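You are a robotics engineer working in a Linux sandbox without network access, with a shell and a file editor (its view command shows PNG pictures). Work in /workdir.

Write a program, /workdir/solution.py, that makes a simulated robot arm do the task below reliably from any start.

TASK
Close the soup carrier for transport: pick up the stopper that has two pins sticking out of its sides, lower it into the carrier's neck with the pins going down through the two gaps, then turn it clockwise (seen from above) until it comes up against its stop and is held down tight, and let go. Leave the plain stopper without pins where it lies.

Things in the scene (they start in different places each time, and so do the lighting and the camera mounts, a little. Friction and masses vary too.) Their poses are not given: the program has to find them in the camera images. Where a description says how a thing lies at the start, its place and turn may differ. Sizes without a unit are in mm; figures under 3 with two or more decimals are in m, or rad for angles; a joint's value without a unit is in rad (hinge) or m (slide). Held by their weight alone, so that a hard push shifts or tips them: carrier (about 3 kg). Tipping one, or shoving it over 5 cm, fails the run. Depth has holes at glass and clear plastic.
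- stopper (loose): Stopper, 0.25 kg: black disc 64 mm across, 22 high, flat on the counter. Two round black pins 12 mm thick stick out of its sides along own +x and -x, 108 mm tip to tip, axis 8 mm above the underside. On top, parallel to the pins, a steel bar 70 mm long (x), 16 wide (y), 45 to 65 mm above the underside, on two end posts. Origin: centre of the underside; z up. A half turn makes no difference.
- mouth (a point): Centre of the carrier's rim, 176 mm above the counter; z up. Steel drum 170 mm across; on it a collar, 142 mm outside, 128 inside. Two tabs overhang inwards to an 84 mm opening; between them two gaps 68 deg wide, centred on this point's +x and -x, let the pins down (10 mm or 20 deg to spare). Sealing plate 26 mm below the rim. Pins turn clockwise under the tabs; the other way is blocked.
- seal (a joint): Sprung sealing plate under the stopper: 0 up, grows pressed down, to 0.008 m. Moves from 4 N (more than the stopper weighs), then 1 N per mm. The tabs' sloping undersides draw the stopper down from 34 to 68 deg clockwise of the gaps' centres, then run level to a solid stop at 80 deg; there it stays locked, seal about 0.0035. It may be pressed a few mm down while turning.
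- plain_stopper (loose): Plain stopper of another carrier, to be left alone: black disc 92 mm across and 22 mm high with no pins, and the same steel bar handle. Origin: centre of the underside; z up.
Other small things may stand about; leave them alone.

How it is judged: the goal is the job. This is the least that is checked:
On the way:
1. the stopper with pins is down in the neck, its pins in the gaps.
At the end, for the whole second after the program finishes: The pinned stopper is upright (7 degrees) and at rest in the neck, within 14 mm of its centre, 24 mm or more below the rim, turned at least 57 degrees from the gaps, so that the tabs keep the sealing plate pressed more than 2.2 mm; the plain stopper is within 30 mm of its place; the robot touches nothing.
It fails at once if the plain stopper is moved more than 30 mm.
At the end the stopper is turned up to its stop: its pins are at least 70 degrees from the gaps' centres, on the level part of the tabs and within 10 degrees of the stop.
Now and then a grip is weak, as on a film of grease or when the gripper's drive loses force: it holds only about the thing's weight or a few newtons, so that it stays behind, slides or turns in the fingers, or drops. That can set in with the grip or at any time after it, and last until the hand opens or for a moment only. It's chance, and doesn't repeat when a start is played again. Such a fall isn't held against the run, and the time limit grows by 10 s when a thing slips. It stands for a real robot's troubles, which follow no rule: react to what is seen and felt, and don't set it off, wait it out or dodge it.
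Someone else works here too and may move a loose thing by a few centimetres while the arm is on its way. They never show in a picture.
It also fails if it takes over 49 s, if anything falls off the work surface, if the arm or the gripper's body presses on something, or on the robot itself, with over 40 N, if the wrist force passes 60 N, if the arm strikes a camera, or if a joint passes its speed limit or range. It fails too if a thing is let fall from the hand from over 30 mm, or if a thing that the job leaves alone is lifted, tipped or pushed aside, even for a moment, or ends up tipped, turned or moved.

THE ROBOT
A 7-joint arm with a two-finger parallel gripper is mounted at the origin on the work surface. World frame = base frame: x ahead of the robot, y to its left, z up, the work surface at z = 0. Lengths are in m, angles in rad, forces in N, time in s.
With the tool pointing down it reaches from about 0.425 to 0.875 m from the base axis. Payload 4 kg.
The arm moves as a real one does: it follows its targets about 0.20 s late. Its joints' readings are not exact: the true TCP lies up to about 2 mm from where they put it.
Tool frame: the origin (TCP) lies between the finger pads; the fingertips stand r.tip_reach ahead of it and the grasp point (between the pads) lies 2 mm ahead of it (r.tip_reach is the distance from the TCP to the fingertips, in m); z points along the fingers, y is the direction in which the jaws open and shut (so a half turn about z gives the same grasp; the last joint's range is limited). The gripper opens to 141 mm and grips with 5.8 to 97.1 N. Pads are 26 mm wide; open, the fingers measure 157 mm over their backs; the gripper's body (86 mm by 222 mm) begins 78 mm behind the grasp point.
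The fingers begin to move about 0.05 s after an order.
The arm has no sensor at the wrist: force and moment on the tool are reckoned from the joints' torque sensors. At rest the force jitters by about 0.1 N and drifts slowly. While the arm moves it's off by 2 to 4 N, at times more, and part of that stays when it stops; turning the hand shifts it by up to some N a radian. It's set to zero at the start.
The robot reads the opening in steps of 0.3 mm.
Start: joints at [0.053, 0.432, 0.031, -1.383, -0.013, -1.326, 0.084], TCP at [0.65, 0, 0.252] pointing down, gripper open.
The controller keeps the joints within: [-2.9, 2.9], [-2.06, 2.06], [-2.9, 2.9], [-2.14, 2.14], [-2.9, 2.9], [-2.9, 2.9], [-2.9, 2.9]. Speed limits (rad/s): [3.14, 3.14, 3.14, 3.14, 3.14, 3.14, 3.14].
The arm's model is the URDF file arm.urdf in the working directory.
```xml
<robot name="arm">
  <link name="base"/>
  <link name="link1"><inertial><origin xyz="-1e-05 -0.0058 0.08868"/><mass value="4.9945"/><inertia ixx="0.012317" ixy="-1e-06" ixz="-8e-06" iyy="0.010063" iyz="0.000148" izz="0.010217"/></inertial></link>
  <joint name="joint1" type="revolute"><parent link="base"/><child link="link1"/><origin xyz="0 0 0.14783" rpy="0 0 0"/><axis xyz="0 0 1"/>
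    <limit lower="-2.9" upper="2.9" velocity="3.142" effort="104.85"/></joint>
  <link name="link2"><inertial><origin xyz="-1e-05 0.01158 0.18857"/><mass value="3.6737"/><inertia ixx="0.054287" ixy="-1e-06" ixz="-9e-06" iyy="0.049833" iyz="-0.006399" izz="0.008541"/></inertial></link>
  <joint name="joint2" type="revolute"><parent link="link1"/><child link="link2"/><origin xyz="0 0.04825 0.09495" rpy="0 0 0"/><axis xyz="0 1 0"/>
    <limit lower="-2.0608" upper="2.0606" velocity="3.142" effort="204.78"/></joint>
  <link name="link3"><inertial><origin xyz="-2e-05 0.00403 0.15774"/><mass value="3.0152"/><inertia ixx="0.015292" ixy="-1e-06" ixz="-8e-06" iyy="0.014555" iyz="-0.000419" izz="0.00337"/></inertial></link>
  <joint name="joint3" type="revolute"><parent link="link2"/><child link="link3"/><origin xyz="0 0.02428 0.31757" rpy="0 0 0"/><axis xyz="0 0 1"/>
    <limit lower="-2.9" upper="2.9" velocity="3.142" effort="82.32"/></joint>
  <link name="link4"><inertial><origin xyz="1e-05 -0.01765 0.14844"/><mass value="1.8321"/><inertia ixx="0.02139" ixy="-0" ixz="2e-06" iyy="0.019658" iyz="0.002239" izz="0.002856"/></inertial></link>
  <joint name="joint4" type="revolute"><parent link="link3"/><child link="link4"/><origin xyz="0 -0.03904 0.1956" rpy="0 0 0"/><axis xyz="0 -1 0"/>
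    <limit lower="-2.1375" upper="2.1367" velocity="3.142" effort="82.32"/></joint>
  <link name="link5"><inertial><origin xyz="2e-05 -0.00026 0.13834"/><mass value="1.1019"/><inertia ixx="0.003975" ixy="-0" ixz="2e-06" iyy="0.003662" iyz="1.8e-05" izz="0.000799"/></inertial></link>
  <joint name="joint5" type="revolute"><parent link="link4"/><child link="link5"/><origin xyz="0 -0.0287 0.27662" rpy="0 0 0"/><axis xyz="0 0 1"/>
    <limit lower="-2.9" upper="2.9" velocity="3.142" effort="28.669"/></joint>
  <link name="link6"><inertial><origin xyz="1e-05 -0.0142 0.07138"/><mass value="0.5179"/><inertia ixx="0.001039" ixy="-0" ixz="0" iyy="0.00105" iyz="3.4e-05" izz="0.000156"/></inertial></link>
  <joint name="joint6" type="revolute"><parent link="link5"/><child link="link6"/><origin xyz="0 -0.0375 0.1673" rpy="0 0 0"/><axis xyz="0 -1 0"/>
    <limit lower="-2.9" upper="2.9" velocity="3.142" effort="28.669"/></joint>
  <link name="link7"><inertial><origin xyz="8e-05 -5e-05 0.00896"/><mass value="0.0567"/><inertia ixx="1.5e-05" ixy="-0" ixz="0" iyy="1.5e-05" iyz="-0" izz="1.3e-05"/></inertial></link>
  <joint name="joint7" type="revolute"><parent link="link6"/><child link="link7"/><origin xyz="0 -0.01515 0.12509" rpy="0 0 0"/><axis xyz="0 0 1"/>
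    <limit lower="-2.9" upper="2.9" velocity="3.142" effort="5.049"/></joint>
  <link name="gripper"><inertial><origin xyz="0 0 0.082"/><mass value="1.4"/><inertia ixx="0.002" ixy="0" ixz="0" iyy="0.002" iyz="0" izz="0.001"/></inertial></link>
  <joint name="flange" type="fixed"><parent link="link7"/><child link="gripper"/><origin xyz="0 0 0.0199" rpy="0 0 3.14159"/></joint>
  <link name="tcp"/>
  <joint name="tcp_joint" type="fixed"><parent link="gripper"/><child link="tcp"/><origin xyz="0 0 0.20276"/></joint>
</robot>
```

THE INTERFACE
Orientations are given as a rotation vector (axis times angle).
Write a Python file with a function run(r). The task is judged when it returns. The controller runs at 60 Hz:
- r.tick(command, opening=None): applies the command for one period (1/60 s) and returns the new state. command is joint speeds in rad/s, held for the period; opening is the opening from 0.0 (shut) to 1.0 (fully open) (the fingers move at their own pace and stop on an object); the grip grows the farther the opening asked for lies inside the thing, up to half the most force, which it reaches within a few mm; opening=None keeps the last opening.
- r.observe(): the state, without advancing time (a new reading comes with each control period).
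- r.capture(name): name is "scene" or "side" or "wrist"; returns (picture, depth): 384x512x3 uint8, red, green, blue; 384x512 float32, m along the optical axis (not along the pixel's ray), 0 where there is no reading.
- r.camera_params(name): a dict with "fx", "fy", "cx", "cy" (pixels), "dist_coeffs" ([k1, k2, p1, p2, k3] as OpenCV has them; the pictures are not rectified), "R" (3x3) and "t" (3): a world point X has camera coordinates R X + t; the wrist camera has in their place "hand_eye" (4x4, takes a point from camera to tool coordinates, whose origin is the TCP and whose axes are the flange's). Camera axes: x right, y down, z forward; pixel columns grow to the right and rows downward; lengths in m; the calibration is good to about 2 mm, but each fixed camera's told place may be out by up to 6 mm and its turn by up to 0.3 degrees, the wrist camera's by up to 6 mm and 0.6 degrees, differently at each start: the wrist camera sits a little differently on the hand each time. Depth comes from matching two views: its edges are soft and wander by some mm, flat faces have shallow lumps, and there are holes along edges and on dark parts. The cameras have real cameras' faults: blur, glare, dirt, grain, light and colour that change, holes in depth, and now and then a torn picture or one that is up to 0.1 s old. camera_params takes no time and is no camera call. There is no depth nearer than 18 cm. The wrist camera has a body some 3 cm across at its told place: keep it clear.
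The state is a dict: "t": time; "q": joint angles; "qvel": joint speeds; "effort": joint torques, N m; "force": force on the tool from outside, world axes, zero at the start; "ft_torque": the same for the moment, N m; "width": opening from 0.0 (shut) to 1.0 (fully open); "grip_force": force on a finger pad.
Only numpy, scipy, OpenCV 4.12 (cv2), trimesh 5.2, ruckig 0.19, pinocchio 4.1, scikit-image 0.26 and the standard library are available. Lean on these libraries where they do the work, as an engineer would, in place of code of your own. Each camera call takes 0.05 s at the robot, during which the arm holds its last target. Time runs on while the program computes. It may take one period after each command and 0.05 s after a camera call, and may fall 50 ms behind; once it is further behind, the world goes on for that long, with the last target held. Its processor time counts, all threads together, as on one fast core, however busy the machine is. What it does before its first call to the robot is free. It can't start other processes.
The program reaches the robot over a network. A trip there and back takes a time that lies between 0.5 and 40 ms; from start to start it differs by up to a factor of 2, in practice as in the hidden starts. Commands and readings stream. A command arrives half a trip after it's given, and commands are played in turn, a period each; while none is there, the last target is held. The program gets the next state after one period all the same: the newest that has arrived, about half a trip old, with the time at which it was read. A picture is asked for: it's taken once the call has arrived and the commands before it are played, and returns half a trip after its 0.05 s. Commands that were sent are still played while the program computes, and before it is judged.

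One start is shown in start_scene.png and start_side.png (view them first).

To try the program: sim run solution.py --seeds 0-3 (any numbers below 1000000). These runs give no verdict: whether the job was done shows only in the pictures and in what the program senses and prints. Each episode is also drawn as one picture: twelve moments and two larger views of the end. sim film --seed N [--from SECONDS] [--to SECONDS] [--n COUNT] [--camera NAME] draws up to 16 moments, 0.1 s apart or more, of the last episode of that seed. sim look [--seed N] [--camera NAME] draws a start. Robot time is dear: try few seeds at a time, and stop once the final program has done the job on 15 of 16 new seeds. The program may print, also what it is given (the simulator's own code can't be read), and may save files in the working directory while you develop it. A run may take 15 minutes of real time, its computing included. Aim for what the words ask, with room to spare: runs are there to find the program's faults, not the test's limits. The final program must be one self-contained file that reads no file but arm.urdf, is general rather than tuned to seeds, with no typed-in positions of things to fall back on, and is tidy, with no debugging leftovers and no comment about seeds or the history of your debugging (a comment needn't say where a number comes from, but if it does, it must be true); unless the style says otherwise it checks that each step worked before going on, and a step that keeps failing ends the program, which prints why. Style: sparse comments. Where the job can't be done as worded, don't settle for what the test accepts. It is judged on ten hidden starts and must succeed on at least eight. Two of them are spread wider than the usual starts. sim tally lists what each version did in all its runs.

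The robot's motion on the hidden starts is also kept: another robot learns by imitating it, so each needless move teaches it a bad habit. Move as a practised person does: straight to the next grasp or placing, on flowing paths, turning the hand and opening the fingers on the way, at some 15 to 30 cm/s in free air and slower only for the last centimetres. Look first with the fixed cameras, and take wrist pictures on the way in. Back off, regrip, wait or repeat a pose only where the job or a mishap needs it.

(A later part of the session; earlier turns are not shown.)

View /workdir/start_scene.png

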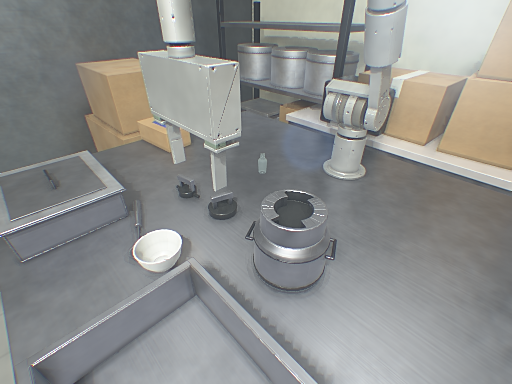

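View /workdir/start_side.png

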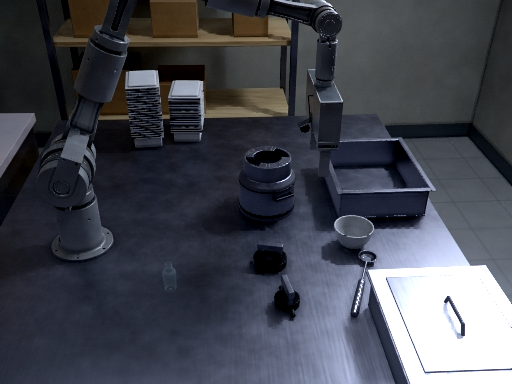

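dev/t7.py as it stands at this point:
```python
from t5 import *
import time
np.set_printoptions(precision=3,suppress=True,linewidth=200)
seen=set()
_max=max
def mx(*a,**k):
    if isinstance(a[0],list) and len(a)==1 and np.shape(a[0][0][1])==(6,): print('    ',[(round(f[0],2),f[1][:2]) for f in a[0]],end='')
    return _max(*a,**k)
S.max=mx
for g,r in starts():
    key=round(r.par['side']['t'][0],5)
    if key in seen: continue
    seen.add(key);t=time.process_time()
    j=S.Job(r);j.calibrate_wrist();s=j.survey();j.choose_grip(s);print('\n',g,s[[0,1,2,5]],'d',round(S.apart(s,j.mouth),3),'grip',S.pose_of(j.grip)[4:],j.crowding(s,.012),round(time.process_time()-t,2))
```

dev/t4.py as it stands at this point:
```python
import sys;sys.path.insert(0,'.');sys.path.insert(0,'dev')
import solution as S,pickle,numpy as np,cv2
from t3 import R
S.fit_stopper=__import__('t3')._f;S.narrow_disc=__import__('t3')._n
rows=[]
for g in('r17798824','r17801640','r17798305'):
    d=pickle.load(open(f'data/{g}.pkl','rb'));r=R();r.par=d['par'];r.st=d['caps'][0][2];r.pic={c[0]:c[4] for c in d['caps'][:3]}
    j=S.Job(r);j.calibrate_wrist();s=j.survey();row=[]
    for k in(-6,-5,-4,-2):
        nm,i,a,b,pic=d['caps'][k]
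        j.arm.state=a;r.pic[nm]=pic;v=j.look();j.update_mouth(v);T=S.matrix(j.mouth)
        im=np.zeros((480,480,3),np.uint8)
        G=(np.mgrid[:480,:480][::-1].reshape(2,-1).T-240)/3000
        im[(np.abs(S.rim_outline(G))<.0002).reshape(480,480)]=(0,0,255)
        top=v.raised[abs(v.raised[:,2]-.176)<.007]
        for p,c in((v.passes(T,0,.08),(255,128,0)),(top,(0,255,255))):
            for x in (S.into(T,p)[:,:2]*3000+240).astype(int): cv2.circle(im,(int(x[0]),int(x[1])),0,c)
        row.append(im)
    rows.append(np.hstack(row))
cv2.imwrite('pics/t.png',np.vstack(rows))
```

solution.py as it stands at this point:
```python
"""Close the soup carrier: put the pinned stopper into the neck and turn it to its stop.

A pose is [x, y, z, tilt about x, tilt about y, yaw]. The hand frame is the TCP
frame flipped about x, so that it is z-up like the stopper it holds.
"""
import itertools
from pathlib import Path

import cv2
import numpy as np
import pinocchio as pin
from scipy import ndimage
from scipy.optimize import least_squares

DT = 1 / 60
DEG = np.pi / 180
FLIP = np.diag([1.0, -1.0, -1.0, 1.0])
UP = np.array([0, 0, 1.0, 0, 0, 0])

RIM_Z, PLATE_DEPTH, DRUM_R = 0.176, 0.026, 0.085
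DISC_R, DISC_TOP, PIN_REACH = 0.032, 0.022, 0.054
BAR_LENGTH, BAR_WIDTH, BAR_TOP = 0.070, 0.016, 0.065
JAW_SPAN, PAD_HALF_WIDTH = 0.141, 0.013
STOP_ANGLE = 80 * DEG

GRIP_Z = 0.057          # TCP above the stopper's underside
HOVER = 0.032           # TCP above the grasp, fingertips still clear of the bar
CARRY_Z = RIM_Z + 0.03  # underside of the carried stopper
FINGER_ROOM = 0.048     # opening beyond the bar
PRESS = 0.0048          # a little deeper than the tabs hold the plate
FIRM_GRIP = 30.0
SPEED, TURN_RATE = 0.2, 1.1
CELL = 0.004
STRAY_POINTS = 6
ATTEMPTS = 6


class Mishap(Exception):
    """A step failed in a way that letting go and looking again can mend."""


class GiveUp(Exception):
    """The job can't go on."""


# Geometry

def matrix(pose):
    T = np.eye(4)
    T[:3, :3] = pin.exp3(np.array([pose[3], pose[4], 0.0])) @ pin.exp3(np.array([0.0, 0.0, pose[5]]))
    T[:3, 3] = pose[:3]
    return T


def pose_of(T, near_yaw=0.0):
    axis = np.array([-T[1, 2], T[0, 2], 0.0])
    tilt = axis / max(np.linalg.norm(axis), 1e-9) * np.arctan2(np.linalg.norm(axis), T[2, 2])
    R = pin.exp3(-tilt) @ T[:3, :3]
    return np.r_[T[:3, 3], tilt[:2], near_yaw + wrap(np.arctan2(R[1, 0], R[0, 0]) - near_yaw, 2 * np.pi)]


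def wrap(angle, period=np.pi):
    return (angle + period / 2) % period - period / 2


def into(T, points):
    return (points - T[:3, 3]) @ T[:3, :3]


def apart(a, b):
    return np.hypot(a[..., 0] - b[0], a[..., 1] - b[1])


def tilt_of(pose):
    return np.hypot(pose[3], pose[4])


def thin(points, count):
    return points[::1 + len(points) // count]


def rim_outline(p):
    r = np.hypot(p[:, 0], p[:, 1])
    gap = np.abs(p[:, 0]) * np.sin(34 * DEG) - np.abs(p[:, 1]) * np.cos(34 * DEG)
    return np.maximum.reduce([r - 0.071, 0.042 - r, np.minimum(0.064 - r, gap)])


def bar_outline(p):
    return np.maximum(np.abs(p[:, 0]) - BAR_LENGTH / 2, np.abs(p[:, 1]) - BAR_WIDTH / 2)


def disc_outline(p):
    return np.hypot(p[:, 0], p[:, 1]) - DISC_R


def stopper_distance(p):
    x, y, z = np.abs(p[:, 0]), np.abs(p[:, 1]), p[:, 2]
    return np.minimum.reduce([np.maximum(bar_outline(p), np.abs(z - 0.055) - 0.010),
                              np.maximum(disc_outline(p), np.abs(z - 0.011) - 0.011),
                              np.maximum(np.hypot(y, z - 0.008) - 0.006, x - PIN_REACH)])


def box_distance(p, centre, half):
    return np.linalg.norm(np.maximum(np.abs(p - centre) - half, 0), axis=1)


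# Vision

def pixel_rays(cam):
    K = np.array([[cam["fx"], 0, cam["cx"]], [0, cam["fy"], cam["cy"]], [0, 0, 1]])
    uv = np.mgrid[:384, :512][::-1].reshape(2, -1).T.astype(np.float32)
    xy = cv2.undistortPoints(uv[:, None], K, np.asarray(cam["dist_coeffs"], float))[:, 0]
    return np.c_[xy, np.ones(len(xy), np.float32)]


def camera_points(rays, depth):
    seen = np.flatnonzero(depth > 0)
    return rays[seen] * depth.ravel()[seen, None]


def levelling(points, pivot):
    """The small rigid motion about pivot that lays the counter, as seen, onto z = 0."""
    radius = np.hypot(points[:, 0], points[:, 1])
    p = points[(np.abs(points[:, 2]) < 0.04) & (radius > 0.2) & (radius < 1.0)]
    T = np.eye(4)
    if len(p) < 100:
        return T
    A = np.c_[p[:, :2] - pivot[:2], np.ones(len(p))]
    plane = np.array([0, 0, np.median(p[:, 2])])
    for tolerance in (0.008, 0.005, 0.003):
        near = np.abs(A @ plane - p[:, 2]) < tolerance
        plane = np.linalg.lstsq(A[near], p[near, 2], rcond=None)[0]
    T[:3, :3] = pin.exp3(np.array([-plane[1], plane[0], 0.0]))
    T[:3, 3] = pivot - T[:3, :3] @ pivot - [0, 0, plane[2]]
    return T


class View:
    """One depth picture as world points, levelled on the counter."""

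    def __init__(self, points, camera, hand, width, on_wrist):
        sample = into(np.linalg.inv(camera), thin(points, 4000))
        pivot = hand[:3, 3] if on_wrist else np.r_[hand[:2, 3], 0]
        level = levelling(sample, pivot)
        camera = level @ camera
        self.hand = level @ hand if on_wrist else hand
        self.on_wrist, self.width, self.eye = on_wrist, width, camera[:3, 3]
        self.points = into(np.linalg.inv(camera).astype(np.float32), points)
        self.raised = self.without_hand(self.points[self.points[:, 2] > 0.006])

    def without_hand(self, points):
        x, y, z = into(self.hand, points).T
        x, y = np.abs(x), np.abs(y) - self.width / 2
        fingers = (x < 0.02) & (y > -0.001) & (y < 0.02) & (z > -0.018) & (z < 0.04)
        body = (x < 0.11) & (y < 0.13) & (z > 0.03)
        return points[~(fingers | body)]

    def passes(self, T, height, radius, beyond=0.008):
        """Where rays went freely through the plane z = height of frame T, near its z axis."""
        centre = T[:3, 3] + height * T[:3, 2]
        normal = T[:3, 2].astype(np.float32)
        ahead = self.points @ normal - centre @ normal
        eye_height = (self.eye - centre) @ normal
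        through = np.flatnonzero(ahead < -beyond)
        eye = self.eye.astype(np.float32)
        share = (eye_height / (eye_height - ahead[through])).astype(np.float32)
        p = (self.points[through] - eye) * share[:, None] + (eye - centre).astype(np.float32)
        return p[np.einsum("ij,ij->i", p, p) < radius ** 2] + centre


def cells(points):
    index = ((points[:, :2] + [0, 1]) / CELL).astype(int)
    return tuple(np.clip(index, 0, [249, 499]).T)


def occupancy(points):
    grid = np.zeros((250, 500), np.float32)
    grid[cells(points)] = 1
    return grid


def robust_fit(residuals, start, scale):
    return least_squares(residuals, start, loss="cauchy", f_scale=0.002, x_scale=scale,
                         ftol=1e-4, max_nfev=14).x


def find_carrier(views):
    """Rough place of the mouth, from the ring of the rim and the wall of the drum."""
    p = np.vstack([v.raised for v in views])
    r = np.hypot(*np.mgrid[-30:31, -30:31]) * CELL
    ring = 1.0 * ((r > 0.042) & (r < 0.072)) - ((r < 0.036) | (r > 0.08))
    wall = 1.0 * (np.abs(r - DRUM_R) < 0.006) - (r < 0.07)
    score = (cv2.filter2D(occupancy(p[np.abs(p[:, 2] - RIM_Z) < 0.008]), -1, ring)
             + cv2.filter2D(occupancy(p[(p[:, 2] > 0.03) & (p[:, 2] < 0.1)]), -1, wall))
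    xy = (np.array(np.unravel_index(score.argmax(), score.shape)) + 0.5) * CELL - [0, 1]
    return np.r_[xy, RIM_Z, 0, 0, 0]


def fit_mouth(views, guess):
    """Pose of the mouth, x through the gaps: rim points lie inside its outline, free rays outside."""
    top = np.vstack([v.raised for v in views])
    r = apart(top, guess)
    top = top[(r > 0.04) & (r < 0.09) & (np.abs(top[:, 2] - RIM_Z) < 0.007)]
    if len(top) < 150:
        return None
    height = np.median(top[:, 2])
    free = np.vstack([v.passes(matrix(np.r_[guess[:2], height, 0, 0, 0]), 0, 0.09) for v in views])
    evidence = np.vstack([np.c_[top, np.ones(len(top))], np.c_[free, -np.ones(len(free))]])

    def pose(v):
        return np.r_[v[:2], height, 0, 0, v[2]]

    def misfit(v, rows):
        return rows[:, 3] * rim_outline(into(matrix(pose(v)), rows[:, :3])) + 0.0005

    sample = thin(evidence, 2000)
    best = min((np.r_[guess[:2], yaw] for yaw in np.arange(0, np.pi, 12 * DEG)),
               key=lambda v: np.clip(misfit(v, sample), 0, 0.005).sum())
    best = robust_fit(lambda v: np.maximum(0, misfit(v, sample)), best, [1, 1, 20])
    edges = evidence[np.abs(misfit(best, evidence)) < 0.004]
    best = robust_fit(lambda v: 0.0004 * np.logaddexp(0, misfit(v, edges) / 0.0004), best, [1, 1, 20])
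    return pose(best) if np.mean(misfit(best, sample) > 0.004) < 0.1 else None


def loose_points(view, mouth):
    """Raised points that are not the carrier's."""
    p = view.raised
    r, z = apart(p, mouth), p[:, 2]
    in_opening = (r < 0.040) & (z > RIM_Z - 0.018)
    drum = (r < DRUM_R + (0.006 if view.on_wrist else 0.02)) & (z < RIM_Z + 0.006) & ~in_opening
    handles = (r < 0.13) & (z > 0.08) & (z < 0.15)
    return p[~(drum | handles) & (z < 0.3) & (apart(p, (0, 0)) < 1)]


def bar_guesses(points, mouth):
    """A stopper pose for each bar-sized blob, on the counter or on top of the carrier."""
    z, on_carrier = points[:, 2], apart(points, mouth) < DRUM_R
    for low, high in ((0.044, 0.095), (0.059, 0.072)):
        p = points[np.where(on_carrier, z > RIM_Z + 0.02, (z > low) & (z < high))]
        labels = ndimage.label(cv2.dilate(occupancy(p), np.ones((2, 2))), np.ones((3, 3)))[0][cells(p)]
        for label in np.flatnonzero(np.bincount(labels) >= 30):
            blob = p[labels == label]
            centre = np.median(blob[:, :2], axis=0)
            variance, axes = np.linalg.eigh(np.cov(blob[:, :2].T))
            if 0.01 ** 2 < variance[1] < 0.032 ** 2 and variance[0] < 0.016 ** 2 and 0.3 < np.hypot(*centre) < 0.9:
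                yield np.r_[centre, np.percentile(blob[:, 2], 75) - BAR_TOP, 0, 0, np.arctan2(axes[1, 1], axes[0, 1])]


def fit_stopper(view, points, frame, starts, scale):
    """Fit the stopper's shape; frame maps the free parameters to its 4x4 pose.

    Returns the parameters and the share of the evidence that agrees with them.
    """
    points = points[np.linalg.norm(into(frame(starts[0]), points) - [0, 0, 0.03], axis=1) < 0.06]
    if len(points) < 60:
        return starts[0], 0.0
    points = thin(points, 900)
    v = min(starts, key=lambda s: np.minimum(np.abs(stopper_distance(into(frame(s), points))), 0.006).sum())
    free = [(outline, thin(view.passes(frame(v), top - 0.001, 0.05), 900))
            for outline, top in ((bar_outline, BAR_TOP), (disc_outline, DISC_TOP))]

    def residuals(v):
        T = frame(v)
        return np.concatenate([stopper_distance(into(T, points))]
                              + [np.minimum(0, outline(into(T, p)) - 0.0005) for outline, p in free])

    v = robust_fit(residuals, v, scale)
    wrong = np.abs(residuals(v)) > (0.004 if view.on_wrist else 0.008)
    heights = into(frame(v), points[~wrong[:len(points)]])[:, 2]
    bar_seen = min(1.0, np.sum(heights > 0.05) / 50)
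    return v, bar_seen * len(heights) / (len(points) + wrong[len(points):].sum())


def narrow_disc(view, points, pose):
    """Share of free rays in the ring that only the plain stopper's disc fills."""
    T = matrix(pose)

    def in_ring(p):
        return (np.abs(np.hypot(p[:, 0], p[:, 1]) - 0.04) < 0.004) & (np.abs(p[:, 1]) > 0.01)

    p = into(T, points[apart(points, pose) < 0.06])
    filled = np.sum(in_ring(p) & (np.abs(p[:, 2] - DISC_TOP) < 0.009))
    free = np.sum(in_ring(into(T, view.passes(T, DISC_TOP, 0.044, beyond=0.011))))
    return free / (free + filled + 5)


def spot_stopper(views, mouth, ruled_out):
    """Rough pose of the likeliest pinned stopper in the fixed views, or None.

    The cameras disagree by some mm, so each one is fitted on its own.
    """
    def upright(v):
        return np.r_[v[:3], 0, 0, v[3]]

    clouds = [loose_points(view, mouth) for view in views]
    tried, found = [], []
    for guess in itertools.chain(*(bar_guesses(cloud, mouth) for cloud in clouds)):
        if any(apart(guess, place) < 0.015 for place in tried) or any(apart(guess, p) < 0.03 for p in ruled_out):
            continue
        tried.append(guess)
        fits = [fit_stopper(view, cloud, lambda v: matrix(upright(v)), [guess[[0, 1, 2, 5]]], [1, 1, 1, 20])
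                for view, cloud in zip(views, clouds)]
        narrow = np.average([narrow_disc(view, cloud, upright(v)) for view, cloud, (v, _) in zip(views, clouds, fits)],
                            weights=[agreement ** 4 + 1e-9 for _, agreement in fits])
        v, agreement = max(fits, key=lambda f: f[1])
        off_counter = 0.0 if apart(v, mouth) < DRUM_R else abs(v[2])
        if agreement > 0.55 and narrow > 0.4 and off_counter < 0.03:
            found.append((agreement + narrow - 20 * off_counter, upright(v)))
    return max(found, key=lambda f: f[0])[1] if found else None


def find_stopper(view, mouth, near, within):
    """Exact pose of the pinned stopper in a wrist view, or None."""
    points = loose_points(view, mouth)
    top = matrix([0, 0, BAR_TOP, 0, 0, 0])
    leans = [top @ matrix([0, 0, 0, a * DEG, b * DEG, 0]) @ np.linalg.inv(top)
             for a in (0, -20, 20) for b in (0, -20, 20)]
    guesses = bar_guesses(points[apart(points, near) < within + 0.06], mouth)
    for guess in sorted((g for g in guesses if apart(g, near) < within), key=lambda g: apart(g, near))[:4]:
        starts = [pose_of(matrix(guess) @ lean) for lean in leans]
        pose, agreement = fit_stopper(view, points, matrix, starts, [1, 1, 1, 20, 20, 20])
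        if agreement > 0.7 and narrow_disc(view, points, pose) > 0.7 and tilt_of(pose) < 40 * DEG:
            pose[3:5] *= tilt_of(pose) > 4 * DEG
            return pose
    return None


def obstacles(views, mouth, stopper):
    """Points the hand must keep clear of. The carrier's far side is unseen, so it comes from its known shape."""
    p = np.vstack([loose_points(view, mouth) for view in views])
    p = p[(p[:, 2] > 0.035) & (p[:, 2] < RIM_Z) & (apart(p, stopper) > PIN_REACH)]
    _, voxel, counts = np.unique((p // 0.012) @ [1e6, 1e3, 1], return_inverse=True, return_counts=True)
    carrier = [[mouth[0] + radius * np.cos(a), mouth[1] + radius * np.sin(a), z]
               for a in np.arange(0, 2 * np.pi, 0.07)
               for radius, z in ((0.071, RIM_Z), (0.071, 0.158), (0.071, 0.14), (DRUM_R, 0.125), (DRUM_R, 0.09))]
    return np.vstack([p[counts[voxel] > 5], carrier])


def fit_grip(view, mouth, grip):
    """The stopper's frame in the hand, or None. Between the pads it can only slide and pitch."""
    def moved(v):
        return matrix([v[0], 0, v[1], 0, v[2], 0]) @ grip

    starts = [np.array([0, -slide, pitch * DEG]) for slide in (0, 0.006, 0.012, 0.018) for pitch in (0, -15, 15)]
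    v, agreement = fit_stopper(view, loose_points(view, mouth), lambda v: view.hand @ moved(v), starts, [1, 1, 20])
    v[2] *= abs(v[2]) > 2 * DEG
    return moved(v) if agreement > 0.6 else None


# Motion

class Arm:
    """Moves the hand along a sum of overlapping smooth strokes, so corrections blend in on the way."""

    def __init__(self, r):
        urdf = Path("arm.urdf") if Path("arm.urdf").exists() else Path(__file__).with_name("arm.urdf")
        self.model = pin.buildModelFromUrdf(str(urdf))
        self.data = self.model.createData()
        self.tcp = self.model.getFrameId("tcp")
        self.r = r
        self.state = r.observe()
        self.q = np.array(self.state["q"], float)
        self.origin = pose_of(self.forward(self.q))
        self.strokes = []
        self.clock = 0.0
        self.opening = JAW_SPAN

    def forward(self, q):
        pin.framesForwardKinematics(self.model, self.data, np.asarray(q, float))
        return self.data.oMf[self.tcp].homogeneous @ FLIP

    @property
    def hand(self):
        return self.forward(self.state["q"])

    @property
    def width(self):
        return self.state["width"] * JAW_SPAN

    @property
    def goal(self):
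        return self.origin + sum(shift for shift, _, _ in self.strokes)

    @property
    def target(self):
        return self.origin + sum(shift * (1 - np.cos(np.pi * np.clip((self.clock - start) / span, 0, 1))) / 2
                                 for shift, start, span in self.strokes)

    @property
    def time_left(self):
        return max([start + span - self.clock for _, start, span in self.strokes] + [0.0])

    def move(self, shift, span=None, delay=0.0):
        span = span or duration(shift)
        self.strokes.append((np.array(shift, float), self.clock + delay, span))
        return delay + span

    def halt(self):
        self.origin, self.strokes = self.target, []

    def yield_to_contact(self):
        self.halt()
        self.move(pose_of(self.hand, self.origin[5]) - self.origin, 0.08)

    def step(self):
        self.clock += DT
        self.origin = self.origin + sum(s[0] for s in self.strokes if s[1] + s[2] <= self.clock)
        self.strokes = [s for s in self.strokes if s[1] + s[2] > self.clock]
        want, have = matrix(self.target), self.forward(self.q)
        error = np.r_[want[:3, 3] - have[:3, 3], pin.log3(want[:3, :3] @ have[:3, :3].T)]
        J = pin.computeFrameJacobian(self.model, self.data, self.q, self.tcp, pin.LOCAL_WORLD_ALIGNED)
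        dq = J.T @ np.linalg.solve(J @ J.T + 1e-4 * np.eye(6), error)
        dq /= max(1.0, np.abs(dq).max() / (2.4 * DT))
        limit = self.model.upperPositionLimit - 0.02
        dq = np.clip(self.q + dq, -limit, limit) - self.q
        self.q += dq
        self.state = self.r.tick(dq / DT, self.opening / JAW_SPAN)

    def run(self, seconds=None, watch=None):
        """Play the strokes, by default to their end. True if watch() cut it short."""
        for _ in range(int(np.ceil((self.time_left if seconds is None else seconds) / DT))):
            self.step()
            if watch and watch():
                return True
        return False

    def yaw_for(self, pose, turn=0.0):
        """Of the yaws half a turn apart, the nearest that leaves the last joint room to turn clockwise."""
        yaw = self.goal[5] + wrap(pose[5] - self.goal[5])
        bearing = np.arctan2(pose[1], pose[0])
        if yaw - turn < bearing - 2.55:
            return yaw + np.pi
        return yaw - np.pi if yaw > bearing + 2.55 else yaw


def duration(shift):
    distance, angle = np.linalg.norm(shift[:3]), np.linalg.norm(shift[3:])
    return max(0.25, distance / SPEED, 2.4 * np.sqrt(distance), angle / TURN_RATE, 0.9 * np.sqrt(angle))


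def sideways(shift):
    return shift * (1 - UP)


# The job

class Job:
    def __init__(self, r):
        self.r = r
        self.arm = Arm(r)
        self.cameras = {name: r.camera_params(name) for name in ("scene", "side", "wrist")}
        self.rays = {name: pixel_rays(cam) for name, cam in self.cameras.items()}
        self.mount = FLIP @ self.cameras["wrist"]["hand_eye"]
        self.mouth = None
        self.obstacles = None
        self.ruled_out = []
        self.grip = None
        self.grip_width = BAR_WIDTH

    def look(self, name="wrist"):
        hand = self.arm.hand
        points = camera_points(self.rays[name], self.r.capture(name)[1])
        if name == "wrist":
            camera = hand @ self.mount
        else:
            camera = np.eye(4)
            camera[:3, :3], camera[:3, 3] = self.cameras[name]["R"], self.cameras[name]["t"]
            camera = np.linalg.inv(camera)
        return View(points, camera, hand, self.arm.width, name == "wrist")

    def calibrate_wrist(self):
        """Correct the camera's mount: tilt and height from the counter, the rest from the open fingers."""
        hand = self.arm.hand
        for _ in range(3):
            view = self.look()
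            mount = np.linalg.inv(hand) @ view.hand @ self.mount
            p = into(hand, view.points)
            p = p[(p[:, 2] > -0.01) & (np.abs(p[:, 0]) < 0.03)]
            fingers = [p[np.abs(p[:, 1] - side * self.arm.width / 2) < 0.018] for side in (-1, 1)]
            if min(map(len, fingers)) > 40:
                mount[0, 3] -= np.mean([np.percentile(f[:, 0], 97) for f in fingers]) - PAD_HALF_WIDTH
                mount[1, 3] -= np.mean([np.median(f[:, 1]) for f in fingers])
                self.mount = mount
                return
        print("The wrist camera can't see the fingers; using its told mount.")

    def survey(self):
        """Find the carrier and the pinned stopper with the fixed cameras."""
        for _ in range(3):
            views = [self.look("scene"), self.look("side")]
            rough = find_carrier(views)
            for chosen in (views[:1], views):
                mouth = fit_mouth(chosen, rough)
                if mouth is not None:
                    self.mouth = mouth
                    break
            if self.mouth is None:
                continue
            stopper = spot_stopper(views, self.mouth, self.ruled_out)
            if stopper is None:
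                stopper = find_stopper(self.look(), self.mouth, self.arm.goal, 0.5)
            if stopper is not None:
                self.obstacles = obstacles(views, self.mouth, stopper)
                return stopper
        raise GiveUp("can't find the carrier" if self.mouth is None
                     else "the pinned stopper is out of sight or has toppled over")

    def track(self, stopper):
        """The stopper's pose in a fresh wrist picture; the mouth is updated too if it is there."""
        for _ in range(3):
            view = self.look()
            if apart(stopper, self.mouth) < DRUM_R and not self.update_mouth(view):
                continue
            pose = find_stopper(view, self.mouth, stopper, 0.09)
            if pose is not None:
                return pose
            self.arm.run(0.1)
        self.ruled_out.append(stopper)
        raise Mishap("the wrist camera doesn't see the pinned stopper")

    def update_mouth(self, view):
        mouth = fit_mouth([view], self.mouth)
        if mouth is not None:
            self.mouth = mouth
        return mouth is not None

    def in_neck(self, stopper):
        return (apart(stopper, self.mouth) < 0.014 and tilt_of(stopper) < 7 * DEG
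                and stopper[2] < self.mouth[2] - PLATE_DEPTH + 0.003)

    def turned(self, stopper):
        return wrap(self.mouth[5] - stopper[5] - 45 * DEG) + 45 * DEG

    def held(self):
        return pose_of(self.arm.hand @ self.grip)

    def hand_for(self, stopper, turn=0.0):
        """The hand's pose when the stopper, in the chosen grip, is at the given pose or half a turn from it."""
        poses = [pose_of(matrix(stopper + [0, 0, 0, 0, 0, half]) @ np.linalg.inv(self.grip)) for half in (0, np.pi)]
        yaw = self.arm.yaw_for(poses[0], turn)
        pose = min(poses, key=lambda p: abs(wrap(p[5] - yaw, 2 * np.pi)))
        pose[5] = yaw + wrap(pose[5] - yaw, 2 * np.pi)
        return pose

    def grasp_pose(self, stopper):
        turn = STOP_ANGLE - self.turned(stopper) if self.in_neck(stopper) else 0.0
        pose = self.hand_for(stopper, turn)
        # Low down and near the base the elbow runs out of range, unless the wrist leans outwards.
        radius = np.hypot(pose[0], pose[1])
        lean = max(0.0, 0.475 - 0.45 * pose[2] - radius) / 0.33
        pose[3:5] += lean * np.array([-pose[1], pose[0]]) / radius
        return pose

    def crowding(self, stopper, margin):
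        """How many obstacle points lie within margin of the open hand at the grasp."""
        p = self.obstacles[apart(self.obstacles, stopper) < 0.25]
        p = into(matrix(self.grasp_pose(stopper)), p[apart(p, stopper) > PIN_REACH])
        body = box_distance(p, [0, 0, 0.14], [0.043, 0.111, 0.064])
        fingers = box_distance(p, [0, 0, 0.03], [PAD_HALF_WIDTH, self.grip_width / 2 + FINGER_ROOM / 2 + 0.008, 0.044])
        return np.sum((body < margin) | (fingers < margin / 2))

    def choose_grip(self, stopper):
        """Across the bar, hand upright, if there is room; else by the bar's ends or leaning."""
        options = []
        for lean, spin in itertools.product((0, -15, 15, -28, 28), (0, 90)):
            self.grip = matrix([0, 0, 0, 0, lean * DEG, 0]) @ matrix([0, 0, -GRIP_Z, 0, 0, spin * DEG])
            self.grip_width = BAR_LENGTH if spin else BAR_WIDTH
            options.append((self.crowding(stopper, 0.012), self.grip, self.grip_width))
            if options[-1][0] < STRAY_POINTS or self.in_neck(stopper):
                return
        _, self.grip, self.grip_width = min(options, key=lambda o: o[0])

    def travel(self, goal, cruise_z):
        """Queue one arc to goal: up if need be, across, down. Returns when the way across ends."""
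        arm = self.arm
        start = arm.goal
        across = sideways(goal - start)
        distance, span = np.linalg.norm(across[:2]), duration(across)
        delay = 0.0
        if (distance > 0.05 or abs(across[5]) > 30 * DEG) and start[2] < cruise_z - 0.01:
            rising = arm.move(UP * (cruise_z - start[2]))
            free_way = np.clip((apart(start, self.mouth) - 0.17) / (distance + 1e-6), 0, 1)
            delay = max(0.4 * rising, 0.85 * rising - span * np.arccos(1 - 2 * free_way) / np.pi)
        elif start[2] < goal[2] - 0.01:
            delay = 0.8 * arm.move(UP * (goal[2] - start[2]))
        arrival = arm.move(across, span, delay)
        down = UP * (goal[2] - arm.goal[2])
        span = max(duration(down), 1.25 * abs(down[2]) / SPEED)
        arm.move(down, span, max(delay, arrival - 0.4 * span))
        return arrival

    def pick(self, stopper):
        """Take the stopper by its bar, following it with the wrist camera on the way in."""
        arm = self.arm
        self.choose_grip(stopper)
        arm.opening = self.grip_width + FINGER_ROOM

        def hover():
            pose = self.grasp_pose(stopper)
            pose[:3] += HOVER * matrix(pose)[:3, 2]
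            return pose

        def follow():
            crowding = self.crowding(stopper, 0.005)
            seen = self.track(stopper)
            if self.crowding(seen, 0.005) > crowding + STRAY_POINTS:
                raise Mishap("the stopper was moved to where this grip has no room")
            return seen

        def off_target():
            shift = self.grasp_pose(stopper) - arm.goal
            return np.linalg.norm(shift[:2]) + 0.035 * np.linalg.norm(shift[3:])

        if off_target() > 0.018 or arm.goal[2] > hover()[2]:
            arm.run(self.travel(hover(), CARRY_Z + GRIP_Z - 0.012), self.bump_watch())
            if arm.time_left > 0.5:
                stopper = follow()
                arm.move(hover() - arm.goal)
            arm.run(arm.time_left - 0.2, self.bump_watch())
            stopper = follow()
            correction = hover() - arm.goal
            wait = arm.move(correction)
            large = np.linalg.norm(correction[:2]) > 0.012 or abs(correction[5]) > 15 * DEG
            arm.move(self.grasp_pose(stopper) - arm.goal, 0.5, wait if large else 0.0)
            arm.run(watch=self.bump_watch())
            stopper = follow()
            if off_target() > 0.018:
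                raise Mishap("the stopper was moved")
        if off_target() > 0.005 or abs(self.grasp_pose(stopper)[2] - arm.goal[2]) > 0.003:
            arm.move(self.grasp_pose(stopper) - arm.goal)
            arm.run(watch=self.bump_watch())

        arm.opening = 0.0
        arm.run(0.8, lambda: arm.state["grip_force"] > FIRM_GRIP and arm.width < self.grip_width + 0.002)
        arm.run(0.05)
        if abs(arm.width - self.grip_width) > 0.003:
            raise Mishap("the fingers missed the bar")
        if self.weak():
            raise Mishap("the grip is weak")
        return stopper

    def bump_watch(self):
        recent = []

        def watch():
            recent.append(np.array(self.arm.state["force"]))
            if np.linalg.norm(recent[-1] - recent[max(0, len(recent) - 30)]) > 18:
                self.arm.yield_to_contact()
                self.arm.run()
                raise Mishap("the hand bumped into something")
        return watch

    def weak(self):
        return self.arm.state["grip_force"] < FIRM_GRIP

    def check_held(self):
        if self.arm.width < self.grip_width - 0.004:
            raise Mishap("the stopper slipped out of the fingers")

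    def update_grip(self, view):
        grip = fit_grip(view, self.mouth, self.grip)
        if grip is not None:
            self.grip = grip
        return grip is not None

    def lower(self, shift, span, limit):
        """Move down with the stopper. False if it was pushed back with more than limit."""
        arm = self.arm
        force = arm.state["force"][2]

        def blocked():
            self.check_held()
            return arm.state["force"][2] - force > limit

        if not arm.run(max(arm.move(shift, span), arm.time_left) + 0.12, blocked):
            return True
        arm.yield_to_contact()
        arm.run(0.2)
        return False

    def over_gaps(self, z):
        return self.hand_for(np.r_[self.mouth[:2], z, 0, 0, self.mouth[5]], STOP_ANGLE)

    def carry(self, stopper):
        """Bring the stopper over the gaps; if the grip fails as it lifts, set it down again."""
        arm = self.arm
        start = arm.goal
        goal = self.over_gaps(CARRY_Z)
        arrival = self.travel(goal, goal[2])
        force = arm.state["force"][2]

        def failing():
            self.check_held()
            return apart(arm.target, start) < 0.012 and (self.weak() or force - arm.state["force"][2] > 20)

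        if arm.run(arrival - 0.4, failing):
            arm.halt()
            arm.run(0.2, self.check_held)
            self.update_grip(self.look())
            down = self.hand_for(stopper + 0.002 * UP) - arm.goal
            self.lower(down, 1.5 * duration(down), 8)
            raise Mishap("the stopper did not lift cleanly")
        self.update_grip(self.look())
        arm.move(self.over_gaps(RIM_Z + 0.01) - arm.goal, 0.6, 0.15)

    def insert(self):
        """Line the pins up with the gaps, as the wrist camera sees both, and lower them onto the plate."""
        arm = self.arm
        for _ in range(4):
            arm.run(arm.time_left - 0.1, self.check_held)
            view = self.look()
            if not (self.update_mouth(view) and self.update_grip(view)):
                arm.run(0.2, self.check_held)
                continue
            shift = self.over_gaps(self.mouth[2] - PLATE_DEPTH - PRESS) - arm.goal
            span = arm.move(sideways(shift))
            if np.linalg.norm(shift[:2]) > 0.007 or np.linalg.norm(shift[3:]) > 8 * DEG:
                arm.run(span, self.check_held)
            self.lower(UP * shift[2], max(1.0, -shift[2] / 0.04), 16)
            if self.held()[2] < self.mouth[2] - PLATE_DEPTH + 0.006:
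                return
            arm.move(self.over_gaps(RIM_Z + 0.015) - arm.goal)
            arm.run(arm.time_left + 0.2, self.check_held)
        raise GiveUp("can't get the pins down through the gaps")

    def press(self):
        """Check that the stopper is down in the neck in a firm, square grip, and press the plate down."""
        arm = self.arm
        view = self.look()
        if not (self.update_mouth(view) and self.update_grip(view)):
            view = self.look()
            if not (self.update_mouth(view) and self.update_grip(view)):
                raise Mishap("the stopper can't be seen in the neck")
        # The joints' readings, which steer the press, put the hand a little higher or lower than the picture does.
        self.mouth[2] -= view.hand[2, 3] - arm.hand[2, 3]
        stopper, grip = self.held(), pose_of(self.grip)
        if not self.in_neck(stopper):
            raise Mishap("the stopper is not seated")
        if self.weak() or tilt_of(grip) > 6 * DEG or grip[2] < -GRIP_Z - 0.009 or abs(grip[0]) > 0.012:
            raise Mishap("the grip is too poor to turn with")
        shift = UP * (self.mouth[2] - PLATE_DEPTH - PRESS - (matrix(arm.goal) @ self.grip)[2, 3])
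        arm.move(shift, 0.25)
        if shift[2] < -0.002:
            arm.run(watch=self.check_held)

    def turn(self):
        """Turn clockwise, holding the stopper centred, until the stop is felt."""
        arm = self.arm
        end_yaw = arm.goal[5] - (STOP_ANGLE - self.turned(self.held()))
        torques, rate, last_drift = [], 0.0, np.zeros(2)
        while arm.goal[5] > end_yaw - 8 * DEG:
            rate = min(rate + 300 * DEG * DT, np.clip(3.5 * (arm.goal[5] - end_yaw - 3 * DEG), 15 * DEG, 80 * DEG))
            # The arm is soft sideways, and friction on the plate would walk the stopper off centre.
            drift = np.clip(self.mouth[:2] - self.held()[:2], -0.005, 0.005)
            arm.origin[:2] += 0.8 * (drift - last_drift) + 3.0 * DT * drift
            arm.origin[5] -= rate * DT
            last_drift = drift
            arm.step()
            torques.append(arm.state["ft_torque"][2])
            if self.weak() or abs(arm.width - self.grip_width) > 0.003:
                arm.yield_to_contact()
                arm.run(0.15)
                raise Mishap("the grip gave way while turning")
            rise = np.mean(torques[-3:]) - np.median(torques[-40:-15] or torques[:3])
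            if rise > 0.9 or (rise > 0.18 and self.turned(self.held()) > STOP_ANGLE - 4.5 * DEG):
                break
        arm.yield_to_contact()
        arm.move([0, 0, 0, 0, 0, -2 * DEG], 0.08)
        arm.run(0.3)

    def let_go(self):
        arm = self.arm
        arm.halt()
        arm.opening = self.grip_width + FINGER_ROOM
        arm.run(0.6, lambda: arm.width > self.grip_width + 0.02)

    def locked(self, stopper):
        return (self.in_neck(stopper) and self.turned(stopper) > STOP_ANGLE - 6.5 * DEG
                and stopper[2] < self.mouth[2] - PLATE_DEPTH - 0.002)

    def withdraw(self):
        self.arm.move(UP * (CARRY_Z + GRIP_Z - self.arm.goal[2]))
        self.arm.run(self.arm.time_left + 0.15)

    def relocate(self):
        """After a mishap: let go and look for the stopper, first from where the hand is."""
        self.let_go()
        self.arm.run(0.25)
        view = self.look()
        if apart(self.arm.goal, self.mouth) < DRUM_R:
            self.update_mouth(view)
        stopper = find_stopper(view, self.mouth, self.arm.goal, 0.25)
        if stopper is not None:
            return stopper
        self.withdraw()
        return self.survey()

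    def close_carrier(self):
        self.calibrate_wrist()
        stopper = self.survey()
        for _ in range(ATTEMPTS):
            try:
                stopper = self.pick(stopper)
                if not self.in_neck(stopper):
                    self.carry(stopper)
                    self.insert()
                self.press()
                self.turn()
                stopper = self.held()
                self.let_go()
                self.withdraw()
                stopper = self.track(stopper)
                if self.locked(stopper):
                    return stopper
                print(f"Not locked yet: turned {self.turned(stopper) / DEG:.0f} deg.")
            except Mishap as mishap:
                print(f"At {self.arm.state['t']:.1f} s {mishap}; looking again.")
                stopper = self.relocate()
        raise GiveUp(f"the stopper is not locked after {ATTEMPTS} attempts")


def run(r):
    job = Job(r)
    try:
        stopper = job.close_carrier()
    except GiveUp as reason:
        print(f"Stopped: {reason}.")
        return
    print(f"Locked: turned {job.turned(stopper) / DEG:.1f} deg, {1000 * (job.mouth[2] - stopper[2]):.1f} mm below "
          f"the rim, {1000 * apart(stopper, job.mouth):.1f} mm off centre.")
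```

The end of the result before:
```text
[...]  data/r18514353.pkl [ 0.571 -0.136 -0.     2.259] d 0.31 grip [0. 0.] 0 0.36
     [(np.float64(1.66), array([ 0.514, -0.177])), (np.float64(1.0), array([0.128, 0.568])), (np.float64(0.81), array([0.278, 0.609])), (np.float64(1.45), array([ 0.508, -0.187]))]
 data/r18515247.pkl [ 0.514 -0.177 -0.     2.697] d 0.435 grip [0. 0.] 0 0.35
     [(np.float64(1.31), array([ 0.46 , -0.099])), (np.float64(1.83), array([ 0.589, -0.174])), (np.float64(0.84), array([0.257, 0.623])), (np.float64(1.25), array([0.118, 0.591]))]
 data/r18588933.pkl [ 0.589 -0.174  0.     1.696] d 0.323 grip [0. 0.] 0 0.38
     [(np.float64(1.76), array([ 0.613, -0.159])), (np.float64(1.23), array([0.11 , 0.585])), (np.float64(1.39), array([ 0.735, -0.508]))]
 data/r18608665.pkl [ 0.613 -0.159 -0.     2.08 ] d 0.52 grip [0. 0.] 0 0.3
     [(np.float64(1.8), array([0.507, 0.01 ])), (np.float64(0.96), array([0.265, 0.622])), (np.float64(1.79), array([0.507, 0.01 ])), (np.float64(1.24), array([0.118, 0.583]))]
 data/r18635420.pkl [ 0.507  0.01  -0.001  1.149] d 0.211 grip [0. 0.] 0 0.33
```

```bash
cd /workdir; export OMP_NUM_THREADS=1 OPENBLAS_NUM_THREADS=1; python - <<'E'
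s=open('solution.py').read()
def rep(a,b):
    global s
    assert s.count(a)==1,(s.count(a),a);s=s.replace(a,b)
rep("""        tried.append(guess)
""","""        tried.append(guess)
        heights = np.concatenate([cloud[apart(cloud, guess) < 0.045, 2] for cloud in clouds]) - guess[2]
        if np.sum((heights > 0.08) & (heights < 0.15)) > 0.25 * np.sum(np.abs(heights - 0.06) < 0.015):
            continue  # part of something taller
""")
rep("""            found.append((agreement + narrow - 20 * off_counter, upright(v)))""",
"""            p = into(matrix(upright(v)), np.vstack(clouds))
            disc = np.sum((disc_outline(p) < -0.004) & (np.abs(p[:, 2] - DISC_TOP) < 0.005))
            found.append((agreement + narrow + min(0.4, disc / 200) - 20 * off_counter, upright(v)))""")
open('solution.py','w').write(s)
E
python dev/t7.py | sed 's/np.float64//g;s/array//g' | paste - - | cut -c1-230
```

```text
     [((1.87), ([ 0.587, -0.397])), ((1.21), ([0.743, 0.124])), ((1.29), ([ 0.752, -0.012]))]	 data/g17482641.pkl [ 0.587 -0.397 -0.001  2.835] d 0.62 grip [0. 0.] 0 0.35
     [((2.09), ([ 0.471, -0.278])), ((1.2), ([0.777, 0.006]))]	 data/g17482644.pkl [ 0.471 -0.278 -0.     2.309] d 0.449 grip [0. 0.] 0 0.28
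     [((2.17), ([ 0.534, -0.426])), ((2.22), ([ 0.535, -0.426]))]	 data/g17482650.pkl [ 0.535 -0.426  0.001  1.916] d 0.657 grip [0. 0.] 0 0.38
     [((1.97), ([ 0.578, -0.388])), ((1.95), ([ 0.579, -0.388]))]	 data/g17482721.pkl [ 0.578 -0.388 -0.001  2.792] d 0.592 grip [0. 0.] 0 0.29
     [((2.23), ([ 0.522, -0.096]))]	 data/g17485892.pkl [ 0.522 -0.096  0.     1.831] d 0.218 grip [0. 0.] 0 0.19
     [((2.1), ([ 0.527, -0.301])), ((1.48), ([ 0.763, -0.057]))]	 data/g17486215.pkl [ 0.527 -0.301 -0.002  1.925] d 0.572 grip [0. 0.] 0 0.27
     [((2.24), ([ 0.655, -0.183]))]	 data/g17486848.pkl [ 0.655 -0.183 -0.     1.686] d 0.458 grip [0. 0.] 0 0.28
     [((1.95), ([ 0.519, -0.3  ])), ((1.15), ([0.739, 0.019]))]	 data/g17486886.pkl [ 0.519 -0.3    0.    -3.042] d 0.572 grip [0. 0.] 0 0.26
     [((2.17), ([ 0.59 , -0.354])), ((1.59), ([ 0.732, -0.05 ]))]	 data/g18720443.pkl [ 0.59  -0.354  0.001  1.978] d 0.472 grip [0. 0.] 0 0.35
     [((1.28), ([ 0.77 , -0.016])), ((2.15), ([ 0.475, -0.197]))]	 data/g18720487.pkl [ 0.475 -0.197 -0.003  1.385] d 0.436 grip [0. 0.] 0 0.31
     [((2.07), ([ 0.665, -0.059])), ((2.14), ([ 0.665, -0.059]))]	 data/g18720504.pkl [ 0.665 -0.059 -0.001  1.785] d 0.208 grip [0. 0.] 0 0.3
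     [((1.31), ([0.745, 0.113])), ((2.1), ([ 0.45 , -0.267]))]	 data/g18720505.pkl [ 0.45  -0.267 -0.002  0.731] d 0.482 grip [0. 0.] 0 0.28
     [((2.1), ([ 0.67, -0.2 ])), ((1.35), ([0.748, 0.097])), ((2.14), ([ 0.67, -0.2 ]))]	 data/g18725761.pkl [ 0.67  -0.2   -0.     2.107] d 0.399 grip [0. 0.] 0 0.38
     [((2.18), ([ 0.488, -0.168]))]	 data/g18725763.pkl [ 0.488 -0.168  0.     0.926] d 0.451 grip [0. 0.] 0 0.3
     [((2.2), ([ 0.466, -0.308]))]	 data/g18725784.pkl [ 0.466 -0.308  0.001  1.079] d 0.656 grip [0. 0.] 0 0.24
     [((2.12), ([ 0.4  , -0.171])), ((2.09), ([ 0.399, -0.172])), ((1.11), ([ 0.696, -0.04 ])), ((1.4), ([ 0.731, -0.022]))]	 data/g18725786.pkl [ 0.4   -0.171 -0.001 -2.649] d 0.439 grip [0. 0.] 0 0.4
     [((1.88), ([ 0.428, -0.22 ])), ((1.91), ([ 0.429, -0.221]))]	 data/g18730560.pkl [ 0.429 -0.221 -0.002  3.136] d 0.522 grip [0. 0.] 0 0.37
     [((2.18), ([0.542, 0.013])), ((1.47), ([ 0.781, -0.003])), ((2.19), ([0.542, 0.012])), ((1.27), ([0.602, 0.174]))]	 data/g18730920.pkl [ 0.542  0.012  0.    -2.558] d 0.253 grip [0. 0.] 0 0.35
     [((2.09), ([ 0.54 , -0.397])), ((2.14), ([ 0.54 , -0.397]))]	 data/g18730921.pkl [ 0.54  -0.397  0.002  1.262] d 0.633 grip [0. 0.] 0 0.32
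     [((2.19), ([ 0.614, -0.108])), ((1.36), ([ 0.756, -0.016])), ((1.49), ([ 0.773, -0.095])), ((2.22), ([ 0.614, -0.108]))]	 data/g18730962.pkl [ 0.614 -0.108 -0.    -2.533] d 0.391 grip [0. 0.] 0 0.45
     [((1.73), ([ 0.516, -0.171]))]	 data/g18735661.pkl [ 0.516 -0.171  0.004  2.448] d 0.41 grip [0. 0.] 0 0.35
     [((1.46), ([ 0.703, -0.068])), ((2.22), ([ 0.417, -0.336]))]	 data/g18736103.pkl [ 0.417 -0.336  0.     2.095] d 0.633 grip [0. 0.] 0 0.37
     [((2.11), ([ 0.603, -0.161]))]	 data/g18736194.pkl [ 0.603 -0.161 -0.    -2.995] d 0.31 grip [0. 0.] 0 0.34
     [((2.15), ([ 0.548, -0.362])), ((1.66), ([ 0.782, -0.05 ])), ((2.13), ([ 0.548, -0.362]))]	 data/g18736326.pkl [ 0.548 -0.362 -0.     2.048] d 0.445 grip [0. 0.] 0 0.31
     [((2.15), ([ 0.535, -0.237])), ((1.3), ([ 0.774, -0.037]))]	 data/g18741127.pkl [ 0.535 -0.237 -0.    -2.827] d 0.542 grip [0. 0.] 0 0.37
     [((1.87), ([ 0.48 , -0.395])), ((1.14), ([ 0.76 , -0.016])), ((1.88), ([ 0.479, -0.395]))]	 data/g18741379.pkl [ 0.479 -0.395 -0.     2.848] d 0.762 grip [0. 0.] 0 0.35
     [((2.22), ([ 0.566, -0.235])), ((1.56), ([ 0.765, -0.055]))]	 data/g18741851.pkl [ 0.566 -0.235 -0.001  1.546] d 0.506 grip [0. 0.] 0 0.31
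     [((2.06), ([ 0.42 , -0.168]))]	 data/g18746159.pkl [ 0.42  -0.168 -0.002  2.03 ] d 0.403 grip [0. 0.] 0 0.21
     [((2.19), ([ 0.395, -0.399]))]	 data/g18746594.pkl [ 0.395 -0.399 -0.001  2.403] d 0.581 grip [0. 0.] 0 0.34
     [((2.17), ([0.638, 0.001]))]	 data/g18747077.pkl [ 0.638  0.001 -0.     1.722] d 0.162 grip [0.    1.571] 0 0.33
     [((1.83), ([ 0.471, -0.359]))]	 data/g18747083.pkl [ 0.471 -0.359 -0.001  2.329] d 0.427 grip [0. 0.] 0 0.25
     [((2.11), ([0.591, 0.055]))]	 data/r18507244.pkl [ 0.591  0.055 -0.002  1.398] d 0.22 grip [0. 0.] 0 0.24
     [((2.05), ([ 0.499, -0.269]))]	 data/r18509386.pkl [ 0.499 -0.269 -0.003  1.201] d 0.434 grip [0. 0.] 0 0.25
     [((2.09), ([ 0.571, -0.136])), ((1.41), ([ 0.688, -0.051])), ((1.12), ([0.702, 0.022]))]	 data/r18514353.pkl [ 0.571 -0.136 -0.     2.259] d 0.31 grip [0. 0.] 0 0.35
     [((2.06), ([ 0.514, -0.177])), ((1.85), ([ 0.508, -0.187]))]	 data/r18515247.pkl [ 0.514 -0.177 -0.     2.697] d 0.435 grip [0. 0.] 0 0.32
     [((1.71), ([ 0.46 , -0.099])), ((2.23), ([ 0.589, -0.174]))]	 data/r18588933.pkl [ 0.589 -0.174  0.     1.696] d 0.323 grip [0. 0.] 0 0.33
     [((2.16), ([ 0.613, -0.159]))]	 data/r18608665.pkl [ 0.613 -0.159 -0.     2.08 ] d 0.52 grip [0. 0.] 0 0.23
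     [((2.2), ([0.507, 0.01 ])), ((2.19), ([0.507, 0.01 ]))]	 data/r18635420.pkl [ 0.507  0.01  -0.001  1.149] d 0.211 grip [0. 0.] 0 0.26
```

```bash
cd /workdir; python - <<'E'
s=open('solution.py').read()
a="""    return max(found, key=lambda f: f[0])[1] if found else None
"""
assert a in s
s=s.replace(a,"""    score, pose = max(found, key=lambda f: f[0], default=(0.0, None))
    return None if ruled_out and score < 1.7 else pose  # after one false lead, follow only strong ones
""")
open('solution.py','w').write(s)
import subprocess,cv2,pickle,numpy as np
G={g:pickle.load(open(f'data/{g}.pkl','rb'))['scene'][0][0][...,::-1] for g in('g18747077','g18725786','g18735661','g18720504')}
L={}
for k in [*range(100,108),*range(112,116),*range(120,124)]:
    L[k]=cv2.imread(subprocess.run(['sim','look','--seed',str(k)],capture_output=True,text=True).stdout.split()[-1])
for g,im in G.items(): print(g,sorted((round(np.abs(L[k].astype(float)-im).mean(),1),k) for k in L)[:2])
E
```

```text
g18747077 [(np.float64(0.0), 122), (np.float64(27.1), 123)]
g18725786 [(np.float64(0.0), 104), (np.float64(30.5), 101)]
g18735661 [(np.float64(0.0), 112), (np.float64(21.2), 114)]
g18720504 [(np.float64(0.0), 100), (np.float64(31.4), 103)]
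```

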